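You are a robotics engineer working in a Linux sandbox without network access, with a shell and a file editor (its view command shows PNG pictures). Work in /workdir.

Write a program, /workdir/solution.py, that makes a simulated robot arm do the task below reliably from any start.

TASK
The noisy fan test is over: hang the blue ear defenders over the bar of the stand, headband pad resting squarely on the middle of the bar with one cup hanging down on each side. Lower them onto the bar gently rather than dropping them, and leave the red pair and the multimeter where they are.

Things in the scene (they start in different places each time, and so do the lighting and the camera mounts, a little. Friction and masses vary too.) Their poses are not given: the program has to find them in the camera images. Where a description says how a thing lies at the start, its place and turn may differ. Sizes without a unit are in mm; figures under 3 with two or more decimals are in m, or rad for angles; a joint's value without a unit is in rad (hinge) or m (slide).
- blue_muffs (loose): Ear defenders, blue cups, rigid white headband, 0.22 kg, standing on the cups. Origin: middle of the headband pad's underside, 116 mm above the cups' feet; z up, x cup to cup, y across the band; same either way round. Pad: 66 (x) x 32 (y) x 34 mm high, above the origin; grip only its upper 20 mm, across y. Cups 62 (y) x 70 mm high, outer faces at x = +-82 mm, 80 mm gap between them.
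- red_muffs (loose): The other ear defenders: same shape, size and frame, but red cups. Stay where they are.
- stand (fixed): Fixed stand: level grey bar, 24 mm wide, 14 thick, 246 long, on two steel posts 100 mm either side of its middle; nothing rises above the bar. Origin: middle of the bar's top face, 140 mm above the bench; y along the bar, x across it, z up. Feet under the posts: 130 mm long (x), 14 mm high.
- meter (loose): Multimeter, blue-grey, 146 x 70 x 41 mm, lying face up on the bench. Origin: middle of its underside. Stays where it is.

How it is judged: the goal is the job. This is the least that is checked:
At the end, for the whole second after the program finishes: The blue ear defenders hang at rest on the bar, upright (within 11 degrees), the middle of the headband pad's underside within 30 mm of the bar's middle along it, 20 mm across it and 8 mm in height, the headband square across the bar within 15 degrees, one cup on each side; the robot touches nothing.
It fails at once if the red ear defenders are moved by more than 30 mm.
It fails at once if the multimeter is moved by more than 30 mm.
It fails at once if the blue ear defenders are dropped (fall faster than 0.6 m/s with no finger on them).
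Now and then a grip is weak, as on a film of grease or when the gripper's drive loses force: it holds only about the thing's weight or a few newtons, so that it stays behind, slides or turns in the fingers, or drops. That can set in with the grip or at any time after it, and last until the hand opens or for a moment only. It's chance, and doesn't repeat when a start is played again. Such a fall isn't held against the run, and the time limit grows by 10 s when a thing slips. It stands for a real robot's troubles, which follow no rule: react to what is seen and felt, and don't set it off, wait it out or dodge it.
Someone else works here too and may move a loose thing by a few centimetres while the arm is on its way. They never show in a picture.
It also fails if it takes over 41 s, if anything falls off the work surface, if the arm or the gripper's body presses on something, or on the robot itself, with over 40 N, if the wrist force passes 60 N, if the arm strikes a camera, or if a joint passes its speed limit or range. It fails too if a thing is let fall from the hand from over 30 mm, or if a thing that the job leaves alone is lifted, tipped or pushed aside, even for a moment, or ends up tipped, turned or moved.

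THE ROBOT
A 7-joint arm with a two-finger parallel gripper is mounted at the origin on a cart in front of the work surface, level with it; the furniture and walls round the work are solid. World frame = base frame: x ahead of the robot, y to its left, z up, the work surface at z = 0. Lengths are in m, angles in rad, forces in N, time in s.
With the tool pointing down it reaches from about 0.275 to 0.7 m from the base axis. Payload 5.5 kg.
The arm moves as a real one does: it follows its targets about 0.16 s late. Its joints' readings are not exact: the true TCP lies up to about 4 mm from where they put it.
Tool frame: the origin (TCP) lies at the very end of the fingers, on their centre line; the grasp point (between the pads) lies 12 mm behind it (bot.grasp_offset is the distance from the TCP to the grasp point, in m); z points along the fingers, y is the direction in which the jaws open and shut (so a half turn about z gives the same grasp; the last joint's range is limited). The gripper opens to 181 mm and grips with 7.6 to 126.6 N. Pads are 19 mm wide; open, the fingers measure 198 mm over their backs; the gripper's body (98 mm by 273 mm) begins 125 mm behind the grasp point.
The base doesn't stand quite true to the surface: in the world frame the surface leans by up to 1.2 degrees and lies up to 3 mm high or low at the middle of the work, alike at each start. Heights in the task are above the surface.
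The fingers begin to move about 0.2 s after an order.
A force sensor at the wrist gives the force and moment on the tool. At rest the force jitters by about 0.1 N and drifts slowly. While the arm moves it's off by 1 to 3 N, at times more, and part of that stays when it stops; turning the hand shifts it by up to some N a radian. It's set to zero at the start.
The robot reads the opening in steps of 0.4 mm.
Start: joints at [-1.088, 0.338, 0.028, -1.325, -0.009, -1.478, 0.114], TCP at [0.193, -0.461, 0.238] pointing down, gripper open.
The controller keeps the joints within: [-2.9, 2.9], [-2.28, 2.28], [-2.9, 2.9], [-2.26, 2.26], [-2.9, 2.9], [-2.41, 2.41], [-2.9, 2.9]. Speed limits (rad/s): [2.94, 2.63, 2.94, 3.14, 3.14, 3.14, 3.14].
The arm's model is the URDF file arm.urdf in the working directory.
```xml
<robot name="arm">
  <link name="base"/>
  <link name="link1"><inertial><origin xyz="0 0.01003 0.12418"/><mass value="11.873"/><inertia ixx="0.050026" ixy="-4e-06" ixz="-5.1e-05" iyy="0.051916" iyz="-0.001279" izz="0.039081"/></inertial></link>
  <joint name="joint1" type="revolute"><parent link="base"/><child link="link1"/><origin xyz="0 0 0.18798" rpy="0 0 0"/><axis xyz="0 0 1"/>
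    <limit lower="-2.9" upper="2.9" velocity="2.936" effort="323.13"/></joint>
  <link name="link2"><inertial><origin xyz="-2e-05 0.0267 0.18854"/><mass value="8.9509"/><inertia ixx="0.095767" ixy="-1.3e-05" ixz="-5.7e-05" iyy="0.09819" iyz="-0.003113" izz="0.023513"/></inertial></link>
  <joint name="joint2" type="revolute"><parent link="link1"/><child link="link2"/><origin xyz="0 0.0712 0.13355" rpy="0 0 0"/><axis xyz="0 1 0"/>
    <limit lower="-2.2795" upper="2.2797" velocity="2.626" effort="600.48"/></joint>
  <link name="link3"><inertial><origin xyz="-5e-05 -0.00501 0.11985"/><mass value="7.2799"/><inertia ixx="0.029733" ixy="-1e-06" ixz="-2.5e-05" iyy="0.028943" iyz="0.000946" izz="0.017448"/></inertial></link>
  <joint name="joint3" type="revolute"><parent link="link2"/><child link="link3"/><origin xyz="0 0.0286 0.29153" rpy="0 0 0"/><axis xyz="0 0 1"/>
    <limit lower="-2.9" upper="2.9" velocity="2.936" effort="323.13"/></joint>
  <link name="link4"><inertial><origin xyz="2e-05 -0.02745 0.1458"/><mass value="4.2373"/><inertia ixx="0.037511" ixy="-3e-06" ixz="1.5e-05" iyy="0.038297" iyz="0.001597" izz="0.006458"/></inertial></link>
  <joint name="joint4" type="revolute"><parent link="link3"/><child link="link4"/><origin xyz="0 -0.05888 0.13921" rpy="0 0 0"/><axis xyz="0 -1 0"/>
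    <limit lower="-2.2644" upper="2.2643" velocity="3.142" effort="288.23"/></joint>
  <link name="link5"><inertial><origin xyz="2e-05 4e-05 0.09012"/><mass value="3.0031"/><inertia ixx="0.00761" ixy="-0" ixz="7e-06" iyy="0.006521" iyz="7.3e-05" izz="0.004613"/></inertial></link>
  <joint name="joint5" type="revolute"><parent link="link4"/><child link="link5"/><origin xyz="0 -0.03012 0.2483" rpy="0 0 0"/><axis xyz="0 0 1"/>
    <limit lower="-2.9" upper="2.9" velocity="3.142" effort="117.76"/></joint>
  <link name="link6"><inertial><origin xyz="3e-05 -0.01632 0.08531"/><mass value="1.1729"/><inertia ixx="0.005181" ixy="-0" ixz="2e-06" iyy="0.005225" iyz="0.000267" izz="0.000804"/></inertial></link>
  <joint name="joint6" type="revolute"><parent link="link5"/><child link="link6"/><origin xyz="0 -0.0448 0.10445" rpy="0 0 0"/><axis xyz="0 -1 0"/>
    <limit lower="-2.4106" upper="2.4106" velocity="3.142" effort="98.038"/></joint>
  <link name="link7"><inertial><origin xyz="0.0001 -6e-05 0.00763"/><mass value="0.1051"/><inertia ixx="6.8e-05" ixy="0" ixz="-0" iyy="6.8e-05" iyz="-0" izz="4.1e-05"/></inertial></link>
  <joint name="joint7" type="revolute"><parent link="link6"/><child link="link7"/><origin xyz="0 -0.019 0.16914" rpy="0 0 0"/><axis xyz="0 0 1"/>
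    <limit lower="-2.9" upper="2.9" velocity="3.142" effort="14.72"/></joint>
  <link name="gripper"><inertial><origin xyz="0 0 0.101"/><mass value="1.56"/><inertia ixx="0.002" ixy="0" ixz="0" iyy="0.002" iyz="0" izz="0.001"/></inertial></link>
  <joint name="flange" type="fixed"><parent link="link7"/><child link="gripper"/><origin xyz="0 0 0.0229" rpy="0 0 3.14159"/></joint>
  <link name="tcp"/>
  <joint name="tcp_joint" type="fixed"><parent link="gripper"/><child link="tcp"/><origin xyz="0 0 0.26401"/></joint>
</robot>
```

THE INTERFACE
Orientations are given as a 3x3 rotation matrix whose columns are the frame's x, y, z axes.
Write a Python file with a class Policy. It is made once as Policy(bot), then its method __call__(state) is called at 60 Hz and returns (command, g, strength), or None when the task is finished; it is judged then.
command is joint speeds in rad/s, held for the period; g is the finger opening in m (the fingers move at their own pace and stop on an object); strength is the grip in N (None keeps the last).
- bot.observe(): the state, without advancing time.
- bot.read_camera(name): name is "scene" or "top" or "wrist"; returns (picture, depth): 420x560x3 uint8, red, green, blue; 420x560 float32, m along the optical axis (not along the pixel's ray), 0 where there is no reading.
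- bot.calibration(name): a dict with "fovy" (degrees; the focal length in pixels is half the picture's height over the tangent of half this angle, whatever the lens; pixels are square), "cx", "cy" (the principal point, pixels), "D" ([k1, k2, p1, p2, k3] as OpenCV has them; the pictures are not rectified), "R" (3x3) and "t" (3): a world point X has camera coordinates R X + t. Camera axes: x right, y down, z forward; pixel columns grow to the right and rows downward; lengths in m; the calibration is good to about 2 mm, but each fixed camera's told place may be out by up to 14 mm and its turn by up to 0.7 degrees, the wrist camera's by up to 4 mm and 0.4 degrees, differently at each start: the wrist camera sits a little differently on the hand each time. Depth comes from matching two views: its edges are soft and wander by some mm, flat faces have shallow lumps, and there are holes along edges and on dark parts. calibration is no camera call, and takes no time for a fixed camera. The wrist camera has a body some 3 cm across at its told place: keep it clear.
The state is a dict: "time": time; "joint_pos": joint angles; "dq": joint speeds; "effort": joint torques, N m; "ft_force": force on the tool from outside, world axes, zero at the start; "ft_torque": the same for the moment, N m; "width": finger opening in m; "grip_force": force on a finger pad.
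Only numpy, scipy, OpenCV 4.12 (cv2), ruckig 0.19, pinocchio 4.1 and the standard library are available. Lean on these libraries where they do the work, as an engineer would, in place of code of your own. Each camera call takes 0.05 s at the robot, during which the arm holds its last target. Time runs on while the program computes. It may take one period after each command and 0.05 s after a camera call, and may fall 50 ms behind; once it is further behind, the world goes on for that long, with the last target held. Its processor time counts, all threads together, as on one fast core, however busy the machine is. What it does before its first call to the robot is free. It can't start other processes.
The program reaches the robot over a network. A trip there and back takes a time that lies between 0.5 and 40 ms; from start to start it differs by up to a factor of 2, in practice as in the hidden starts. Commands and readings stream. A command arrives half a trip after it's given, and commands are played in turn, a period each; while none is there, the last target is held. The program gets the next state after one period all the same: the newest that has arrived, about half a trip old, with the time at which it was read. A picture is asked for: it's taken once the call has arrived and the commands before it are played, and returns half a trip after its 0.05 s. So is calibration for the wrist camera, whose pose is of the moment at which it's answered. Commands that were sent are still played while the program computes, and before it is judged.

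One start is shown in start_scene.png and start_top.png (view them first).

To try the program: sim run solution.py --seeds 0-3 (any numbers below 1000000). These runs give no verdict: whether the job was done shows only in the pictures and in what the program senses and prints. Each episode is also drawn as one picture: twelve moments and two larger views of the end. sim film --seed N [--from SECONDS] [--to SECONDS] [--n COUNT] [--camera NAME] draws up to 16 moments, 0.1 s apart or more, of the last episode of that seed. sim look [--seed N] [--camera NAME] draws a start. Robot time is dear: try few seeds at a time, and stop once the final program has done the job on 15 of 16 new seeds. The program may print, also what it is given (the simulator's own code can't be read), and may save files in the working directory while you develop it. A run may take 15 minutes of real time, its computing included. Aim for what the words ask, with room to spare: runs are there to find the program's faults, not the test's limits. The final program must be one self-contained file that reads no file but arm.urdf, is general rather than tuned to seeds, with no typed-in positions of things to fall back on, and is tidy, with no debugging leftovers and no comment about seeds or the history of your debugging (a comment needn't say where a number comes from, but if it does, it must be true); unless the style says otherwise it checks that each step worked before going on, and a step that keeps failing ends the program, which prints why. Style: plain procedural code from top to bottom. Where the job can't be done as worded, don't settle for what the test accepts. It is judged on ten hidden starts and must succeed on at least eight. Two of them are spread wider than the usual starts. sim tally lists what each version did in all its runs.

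View /workdir/start_scene.png

View /workdir/start_top.png

```bash
cd /workdir; ls -la; cat arm.urdf | head -50; sim --help; sim run --help; sim film --help; sim look --help; nproc
```

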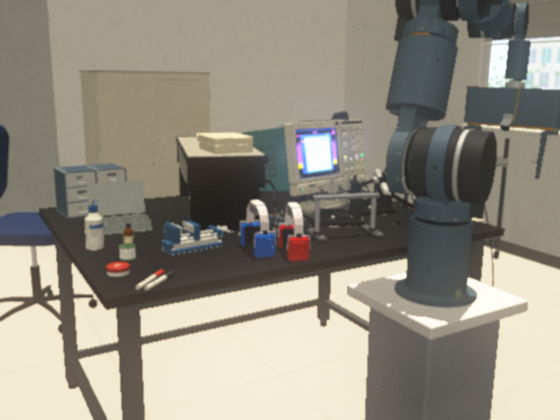

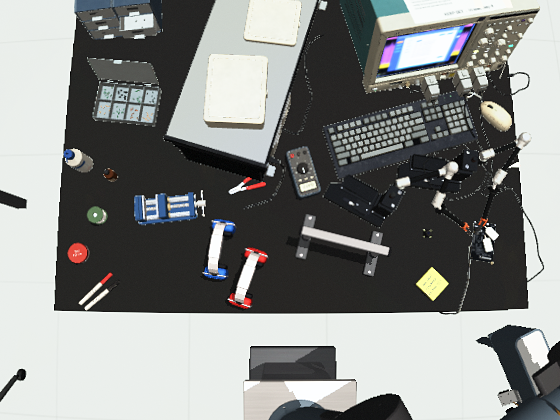

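```text
total 636
drwxr-xr-x  3 agent agent   4096 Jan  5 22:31 .
drwxr-xr-x 23 root  root    4096 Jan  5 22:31 ..
-rw-r--r--  1 agent agent   3493 Jan  1  1970 arm.urdf
drwxr-xr-x  2 agent agent   4096 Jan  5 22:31 pics
-rw-r--r--  1 agent agent 304642 Jan  1  1970 start_scene.png
-rw-r--r--  1 agent agent 325941 Jan  1  1970 start_top.png
<robot name="arm">
  <link name="base"/>
  <link name="link1"><inertial><origin xyz="0 0.01003 0.12418"/><mass value="11.873"/><inertia ixx="0.050026" ixy="-4e-06" ixz="-5.1e-05" iyy="0.051916" iyz="-0.001279" izz="0.039081"/></inertial></link>
  <joint name="joint1" type="revolute"><parent link="base"/><child link="link1"/><origin xyz="0 0 0.18798" rpy="0 0 0"/><axis xyz="0 0 1"/>
    <limit lower="-2.9" upper="2.9" velocity="2.936" effort="323.13"/></joint>
  <link name="link2"><inertial><origin xyz="-2e-05 0.0267 0.18854"/><mass value="8.9509"/><inertia ixx="0.095767" ixy="-1.3e-05" ixz="-5.7e-05" iyy="0.09819" iyz="-0.003113" izz="0.023513"/></inertial></link>
  <joint name="joint2" type="revolute"><parent link="link1"/><child link="link2"/><origin xyz="0 0.0712 0.13355" rpy="0 0 0"/><axis xyz="0 1 0"/>
    <limit lower="-2.2795" upper="2.2797" velocity="2.626" effort="600.48"/></joint>
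  <link name="link3"><inertial><origin xyz="-5e-05 -0.00501 0.11985"/><mass value="7.2799"/><inertia ixx="0.029733" ixy="-1e-06" ixz="-2.5e-05" iyy="0.028943" iyz="0.000946" izz="0.017448"/></inertial></link>
  <joint name="joint3" type="revolute"><parent link="link2"/><child link="link3"/><origin xyz="0 0.0286 0.29153" rpy="0 0 0"/><axis xyz="0 0 1"/>
    <limit lower="-2.9" upper="2.9" velocity="2.936" effort="323.13"/></joint>
  <link name="link4"><inertial><origin xyz="2e-05 -0.02745 0.1458"/><mass value="4.2373"/><inertia ixx="0.037511" ixy="-3e-06" ixz="1.5e-05" iyy="0.038297" iyz="0.001597" izz="0.006458"/></inertial></link>
  <joint name="joint4" type="revolute"><parent link="link3"/><child link="link4"/><origin xyz="0 -0.05888 0.13921" rpy="0 0 0"/><axis xyz="0 -1 0"/>
    <limit lower="-2.2644" upper="2.2643" velocity="3.142" effort="288.23"/></joint>
  <link name="link5"><inertial><origin xyz="2e-05 4e-05 0.09012"/><mass value="3.0031"/><inertia ixx="0.00761" ixy="-0" ixz="7e-06" iyy="0.006521" iyz="7.3e-05" izz="0.004613"/></inertial></link>
  <joint name="joint5" type="revolute"><parent link="link4"/><child link="link5"/><origin xyz="0 -0.03012 0.2483" rpy="0 0 0"/><axis xyz="0 0 1"/>
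    <limit lower="-2.9" upper="2.9" velocity="3.142" effort="117.76"/></joint>
  <link name="link6"><inertial><origin xyz="3e-05 -0.01632 0.08531"/><mass value="1.1729"/><inertia ixx="0.005181" ixy="-0" ixz="2e-06" iyy="0.005225" iyz="0.000267" izz="0.000804"/></inertial></link>
  <joint name="joint6" type="revolute"><parent link="link5"/><child link="link6"/><origin xyz="0 -0.0448 0.10445" rpy="0 0 0"/><axis xyz="0 -1 0"/>
    <limit lower="-2.4106" upper="2.4106" velocity="3.142" effort="98.038"/></joint>
  <link name="link7"><inertial><origin xyz="0.0001 -6e-05 0.00763"/><mass value="0.1051"/><inertia ixx="6.8e-05" ixy="0" ixz="-0" iyy="6.8e-05" iyz="-0" izz="4.1e-05"/></inertial></link>
  <joint name="joint7" type="revolute"><parent link="link6"/><child link="link7"/><origin xyz="0 -0.019 0.16914" rpy="0 0 0"/><axis xyz="0 0 1"/>
    <limit lower="-2.9" upper="2.9" velocity="3.142" effort="14.72"/></joint>
  <link name="gripper"><inertial><origin xyz="0 0 0.101"/><mass value="1.56"/><inertia ixx="0.002" ixy="0" ixz="0" iyy="0.002" iyz="0" izz="0.001"/></inertial></link>
  <joint name="flange" type="fixed"><parent link="link7"/><child link="gripper"/><origin xyz="0 0 0.0229" rpy="0 0 3.14159"/></joint>
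  <link name="tcp"/>
  <joint name="tcp_joint" type="fixed"><parent link="gripper"/><child link="tcp"/><origin xyz="0 0 0.26401"/></joint>
</robot>usage: sim [-h] {run,look,film,tally} ...

positional arguments:
  {run,look,film,tally}

options:
  -h, --help            show this help message and exit
usage: sim run [-h] [--seeds SEEDS] [--film] program

positional arguments:
  program

options:
  -h, --help     show this help message and exit
  --seeds SEEDS
  --film
usage: sim film [-h] [--seed SEED] [--from START] [--to STOP] [--n N]
                [--camera CAMERA]

options:
  -h, --help       show this help message and exit
  --seed SEED
  --from START
  --to STOP
  --n N
  --camera CAMERA
usage: sim look [-h] [--seed SEED] [--camera CAMERA]

options:
  -h, --help       show this help message and exit
  --seed SEED
  --camera CAMERA
4
```

```bash
cd /workdir; mkdir -p dev; cat > dev/cap.py <<'E'
import numpy as np, pickle, os, time
class Policy:
    def __init__(s,bot): s.bot=bot
    def __call__(s,st):
        d={'st':st}
        for n in ('top','scene','wrist'):
            d[n]=(*s.bot.read_camera(n), s.bot.calibration(n))
        print(st, {n:d[n][2] for n in ('top','scene','wrist')}, os.getcwd())
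        pickle.dump(d,open('/workdir/dev/cap_%d.pkl'%(time.time()*1000),'wb'))
        return None
E
time sim run dev/cap.py --seeds 0-3; ls dev pics; for i in 4 5 6 7 8 9 10 11; do sim look --seed $i --camera top; done
```

```text
seed 0: ran (1.46 s)
  peaks (forces smoothed over 0.04 s; joint_speed as a share of its limit): {'wrist_N': 0.05, 'joint_speed': 0.0}
  printed:
    {'time': 0.0, 'joint_pos': array([-1.08820804,  0.33866868,  0.0280837 , -1.32553805, -0.00920673,
           -1.4785137 ,  0.11410847]), 'dq': array([-0.00379088, -0.00158669, -0.00310836, -0.00014756,  0.00157036,
            0.00553655,  0.00049504]), 'effort': array([ 3.23162486e-01, -7.10321627e+01, -3.04310268e+00,  2.57649194e+01,
           -1.68957655e+00,  3.25073514e-02,  8.91544608e-03]), 'ft_force': array([0., 0., 0.]), 'ft_torque': array([-0.00164018, -0.00106093, -0.00246709]), 'grip_force': 0.0, 'width': 0.180688} {'top': {'fovy': 45.90111693146045, 'cx': 275.17972419651903, 'cy': 213.85314673801898, 'D': array([-0.14152046,  0.        ,  0.        ,  0.        ,  0.        ]), 'R': array([[-3.04803747e-03, -9.99995351e-01, -8.43606888e-05],
           [-9.91468754e-01,  3.03304099e-03, -1.30309285e-01],
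           [ 1.30308936e-01, -3.13546598e-04, -9.91473390e-01]]), 't': array([0.07012334, 0.62514501, 1.34420161])}, 'scene': {'fovy': 40.36517692879814, 'cx': 289.4711474646724, 'cy': 204.66762138288354, 'D': array([-0.00025561,  0.        ,  0.        ,  0.        ,  0.        ]), 'R': array([[-0.54188959, -0.84003906, -0.02626881],
           [-0.18339756,  0.14869234, -0.97172832],
           [ 0.82019571, -0.52175182, -0.23463594]]), 't': array([0.3350101 , 0.19214677, 1.41129457])}, 'wrist': {'fovy': 67.04567980761308, 'cx': 277.14790602924654, 'cy': 212.24885690670922, 'D': array([-0.05873365,  0.        ,  0.        ,  0.        ,  0.        ]), 'R': array([[-9.22699145e-01, -3.85520800e-01, -2.94380557e-05],
           [-3.76862597e-01,  9.01960646e-01,  2.10811709e-01],
           [-8.12457468e-02,  1.94526878e-01, -9.77526686e-01]]), 't': array([0.00789607, 0.46077595, 0.59409186])}} /workdir
seed 1: ran (1.46 s)
  peaks (forces smoothed over 0.04 s; joint_speed as a share of its limit): {'wrist_N': 0.05, 'joint_speed': 0.0}
  printed:
    {'time': 0.0, 'joint_pos': array([-1.08820259,  0.33867367,  0.0280761 , -1.32554347, -0.00920519,
           -1.47849929,  0.11409771]), 'dq': array([-0.00324637, -0.00020383,  0.00399586,  0.00307375,  0.00203778,
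            0.0027101 ,  0.00156184]), 'effort': array([ 3.24446267e-01, -7.10226101e+01, -3.03851042e+00,  2.57762906e+01,
           -1.68106726e+00,  3.61761971e-02,  8.76587895e-03]), 'ft_force': array([0., 0., 0.]), 'ft_torque': array([ 0.00243455, -0.00557015,  0.00164798]), 'grip_force': 0.0, 'width': 0.180688} {'top': {'fovy': 45.90111693146045, 'cx': 275.17972419651903, 'cy': 213.85314673801898, 'D': array([-0.14152046,  0.        ,  0.        ,  0.        ,  0.        ]), 'R': array([[-1.89172218e-02, -9.99818619e-01, -2.20648969e-03],
           [-9.94121924e-01,  1.90446429e-02, -1.06578152e-01],
           [ 1.06600842e-01,  1.77357240e-04, -9.94301880e-01]]), 't': array([0.07230198, 0.58050483, 1.34911636])}, 'scene': {'fovy': 40.36517692879814, 'cx': 289.4711474646724, 'cy': 204.66762138288354, 'D': array([-0.00025561,  0.        ,  0.        ,  0.        ,  0.        ]), 'R': array([[-0.5202307 , -0.85400992, -0.00520315],
           [-0.19407879,  0.1241542 , -0.97309771],
           [ 0.8316811 , -0.50522548, -0.23033404]]), 't': array([0.38597587, 0.20331068, 1.39648599])}, 'wrist': {'fovy': 67.04567980761308, 'cx': 277.14790602924654, 'cy': 212.24885690670922, 'D': array([-0.05873365,  0.        ,  0.        ,  0.        ,  0.        ]), 'R': array([[-9.22699145e-01, -3.85520800e-01, -2.94380557e-05],
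           [-3.76862597e-01,  9.01960646e-01,  2.10811709e-01],
           [-8.12457468e-02,  1.94526878e-01, -9.77526686e-01]]), 't': array([0.00788961, 0.46077517, 0.59409223])}} /workdir
seed 2: ran (1.46 s)
  peaks (forces smoothed over 0.04 s; joint_speed as a share of its limit): {'wrist_N': 0.05, 'joint_speed': 0.0}
  printed:
    {'time': 0.0, 'joint_pos': array([-1.08819526,  0.33867386,  0.02807961, -1.32553856, -0.00921112,
           -1.47849492,  0.11410134]), 'dq': array([ 0.00225395,  0.00128186,  0.00220699, -0.0028622 ,  0.00157811,
            0.00081013,  0.00041081]), 'effort': array([ 3.22990155e-01, -7.10313783e+01, -3.05278745e+00,  2.57648152e+01,
           -1.68695953e+00,  3.31556689e-02, -1.41713926e-03]), 'ft_force': array([0., 0., 0.]), 'ft_torque': array([ 0.00061313,  0.00319876, -0.00174216]), 'grip_force': 0.0, 'width': 0.180688} {'top': {'fovy': 45.90111693146045, 'cx': 275.17972419651903, 'cy': 213.85314673801898, 'D': array([-0.14152046,  0.        ,  0.        ,  0.        ,  0.        ]), 'R': array([[-0.03053835, -0.99948099, -0.01025444],
           [-0.99099026,  0.03161422, -0.13014934],
           [ 0.13040598,  0.0061875 , -0.99144137]]), 't': array([0.07741947, 0.61044726, 1.37281562])}, 'scene': {'fovy': 40.36517692879814, 'cx': 289.4711474646724, 'cy': 204.66762138288354, 'D': array([-0.00025561,  0.        ,  0.        ,  0.        ,  0.        ]), 'R': array([[-5.26220118e-01, -8.50348376e-01,  1.60766067e-04],
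           [-2.00927235e-01,  1.24155862e-01, -9.71706524e-01],
           [ 8.26269105e-01, -5.11363824e-01, -2.36191460e-01]]), 't': array([0.34745478, 0.19841906, 1.41683549])}, 'wrist': {'fovy': 67.04567980761308, 'cx': 277.14790602924654, 'cy': 212.24885690670922, 'D': array([-0.05873365,  0.        ,  0.        ,  0.        ,  0.        ]), 'R': array([[-9.22699145e-01, -3.85520800e-01, -2.94380557e-05],
           [-3.76862597e-01,  9.01960646e-01,  2.10811709e-01],
           [-8.12457468e-02,  1.94526878e-01, -9.77526686e-01]]), 't': array([0.00788305, 0.4607775 , 0.59409302])}} /workdir
seed 3: ran (1.46 s)
  peaks (forces smoothed over 0.04 s; joint_speed as a share of its limit): {'wrist_N': 0.05, 'joint_speed': 0.0}
  printed:
    {'time': 0.0, 'joint_pos': array([-1.08820054,  0.33867288,  0.02807417, -1.32553918, -0.00919786,
           -1.47850217,  0.11410305]), 'dq': array([ 3.10267795e-04,  2.01676061e-03, -7.59350469e-04, -1.99522374e-03,
           -2.25919869e-04, -2.38200322e-03, -7.47789261e-05]), 'effort': array([ 3.32688476e-01, -7.10272990e+01, -3.04780017e+00,  2.57560913e+01,
           -1.68720787e+00,  3.87002045e-02,  1.07595355e-02]), 'ft_force': array([0., 0., 0.]), 'ft_torque': array([-0.0016203 , -0.00225251, -0.00344448]), 'grip_force': 0.0, 'width': 0.180688} {'top': {'fovy': 45.90111693146045, 'cx': 275.17972419651903, 'cy': 213.85314673801898, 'D': array([-0.14152046,  0.        ,  0.        ,  0.        ,  0.        ]), 'R': array([[-1.21161792e-02, -9.99925943e-01, -1.14294307e-03],
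           [-9.93437737e-01,  1.21675521e-02, -1.13725164e-01],
           [ 1.13730649e-01, -2.42471692e-04, -9.93511591e-01]]), 't': array([0.05666617, 0.60216186, 1.3747773 ])}, 'scene': {'fovy': 40.36517692879814, 'cx': 289.4711474646724, 'cy': 204.66762138288354, 'D': array([-0.00025561,  0.        ,  0.        ,  0.        ,  0.        ]), 'R': array([[-0.5138985 , -0.85737351,  0.02861791],
           [-0.20502124,  0.09035703, -0.97457781],
           [ 0.83299137, -0.50670135, -0.22221412]]), 't': array([0.36880789, 0.23560477, 1.40891503])}, 'wrist': {'fovy': 67.04567980761308, 'cx': 277.14790602924654, 'cy': 212.24885690670922, 'D': array([-0.05873365,  0.        ,  0.        ,  0.        ,  0.        ]), 'R': array([[-9.22699145e-01, -3.85520800e-01, -2.94380557e-05],
           [-3.76862597e-01,  9.01960646e-01,  2.10811709e-01],
           [-8.12457468e-02,  1.94526878e-01, -9.77526686e-01]]), 't': array([0.00789241, 0.46077478, 0.59409197])}} /workdir
4 run
dev:
cap.py
cap_1799188334901.pkl
cap_1799188334905.pkl
cap_1799188334908.pkl
cap_1799188335045.pkl

pics:
picture: /workdir/pics/look_1.png
picture: /workdir/pics/look_2.png
picture: /workdir/pics/look_3.png
picture: /workdir/pics/look_4.png
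picture: /workdir/pics/look_5.png
picture: /workdir/pics/look_6.png
picture: /workdir/pics/look_7.png
picture: /workdir/pics/look_8.png

real	0m6.972s
user	0m0.036s
sys	0m0.004s
```

```bash
cd /workdir; cat > dev/m.py <<'E'
import cv2,numpy as np,glob,pickle
ims=[cv2.imread(f'pics/look_{i}.png') for i in range(1,9)]
print(ims[0].shape)
D=[pickle.load(open(f,'rb')) for f in sorted(glob.glob('dev/cap_*.pkl'))]
ims=[cv2.resize(i,(560,420)) for i in ims]+[d['top'][0][...,::-1] for d in D]
cv2.imwrite('dev/a.png',np.vstack([np.hstack(ims[i:i+3]) for i in range(0,12,3)]))
def cloud(rgb,dep,c):
    f=210/np.tan(np.radians(c['fovy'])/2);K=np.array([[f,0,c['cx']],[0,f,c['cy']],[0,0,1]])
    uv=np.stack(np.meshgrid(np.arange(560.),np.arange(420.)),-1)
    n=cv2.undistortPoints(uv.reshape(-1,1,2),K,c['D']).reshape(420,560,2)
    P=np.dstack([n,np.ones((420,560))])*dep[...,None]
    return (P-c['t'])@c['R']
o=[]
for d in D:
    P=cloud(*d['top']); h=cv2.applyColorMap(np.clip((P[...,2]+.03)/.25*255,0,255).astype('u1'),cv2.COLORMAP_TURBO);h[d['top'][1]==0]=0;o.append(cv2.resize(h,None,fx=1.5,fy=1.5,interpolation=0))
cv2.imwrite('dev/b.png',np.vstack([np.hstack(o[:2]),np.hstack(o[2:])]))
cv2.imwrite('dev/c.png',D[0]['wrist'][0][...,::-1])
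import pinocchio as pin
m=pin.buildModelFromUrdf('arm.urdf');da=m.createData()
for d in D:
  pin.framesForwardKinematics(m,da,d['st']['joint_pos']);T=da.oMf[m.getFrameId('tcp')]
  c=d['wrist'][2];print(T,T.inverse()*pin.SE3(c['R'],c['t']).inverse())
  for n in('top','scene'): print(-d[n][2]['R'].T@d[n][2]['t'])
E
python3 dev/m.py
```

View /workdir/dev/a.png

View /workdir/dev/b.png

View /workdir/dev/c.png

```text
(420, 560, 3)
  R =
    0.385576    -0.922676 -0.000338326
   -0.922675    -0.385576  0.000949696
 -0.00100671  -5.4015e-05    -0.999999
  p =  0.192707 -0.461062  0.238052
   R =
 -6.0332e-05    -0.977738    -0.209828
           1 -6.41331e-05  1.13111e-05
-2.45162e-05    -0.209828     0.977738
  p =   0.0757004 -0.00782537   -0.245628

[0.44254258 0.04966848 1.4344029 ]
[-0.93578025  1.00881672  0.53214149]
  R =
    0.385589    -0.922671 -0.000344876
    -0.92267    -0.385589  0.000938096
-0.000998534 -4.35122e-05           -1
  p =  0.192709 -0.461066  0.238053
   R =
-7.36825e-05    -0.977737    -0.209836
           1 -7.49799e-05 -1.77233e-06
-1.40006e-05    -0.209836     0.977737
  p =   0.0757007 -0.00781259   -0.245628

[0.42828818 0.04958617 1.44130941]
[-0.94798191  0.99534113  0.52739368]
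  R =
    0.385573    -0.922677 -0.000346365
   -0.922677    -0.385574  0.000952222
 -0.00101214 -4.75682e-05    -0.999999
  p =  0.192703 -0.461061  0.238055
   R =
-5.72203e-05     -0.97774    -0.209822
           1 -5.97385e-05  5.66387e-06
-1.80723e-05    -0.209822      0.97774
  p =  0.0757032 -0.0078311  -0.245625

[0.44486401 0.0686484  1.41420825]
[-0.94076003  0.98919633  0.52665521]
  R =
    0.385582    -0.922674 -0.000345188
   -0.922673    -0.385582   0.00094838
 -0.00100814  -4.7182e-05    -0.999999
  p =  0.192704 -0.461063  0.238051
   R =
 -6.6174e-05    -0.977739    -0.209826
           1 -6.84101e-05  3.39869e-06
-1.76772e-05    -0.209826     0.977739
  p =   0.0757008 -0.00782387    -0.24563

[0.43464339 0.06099408 1.40345759]
[-0.92117622  1.00992565  0.52150771]
```

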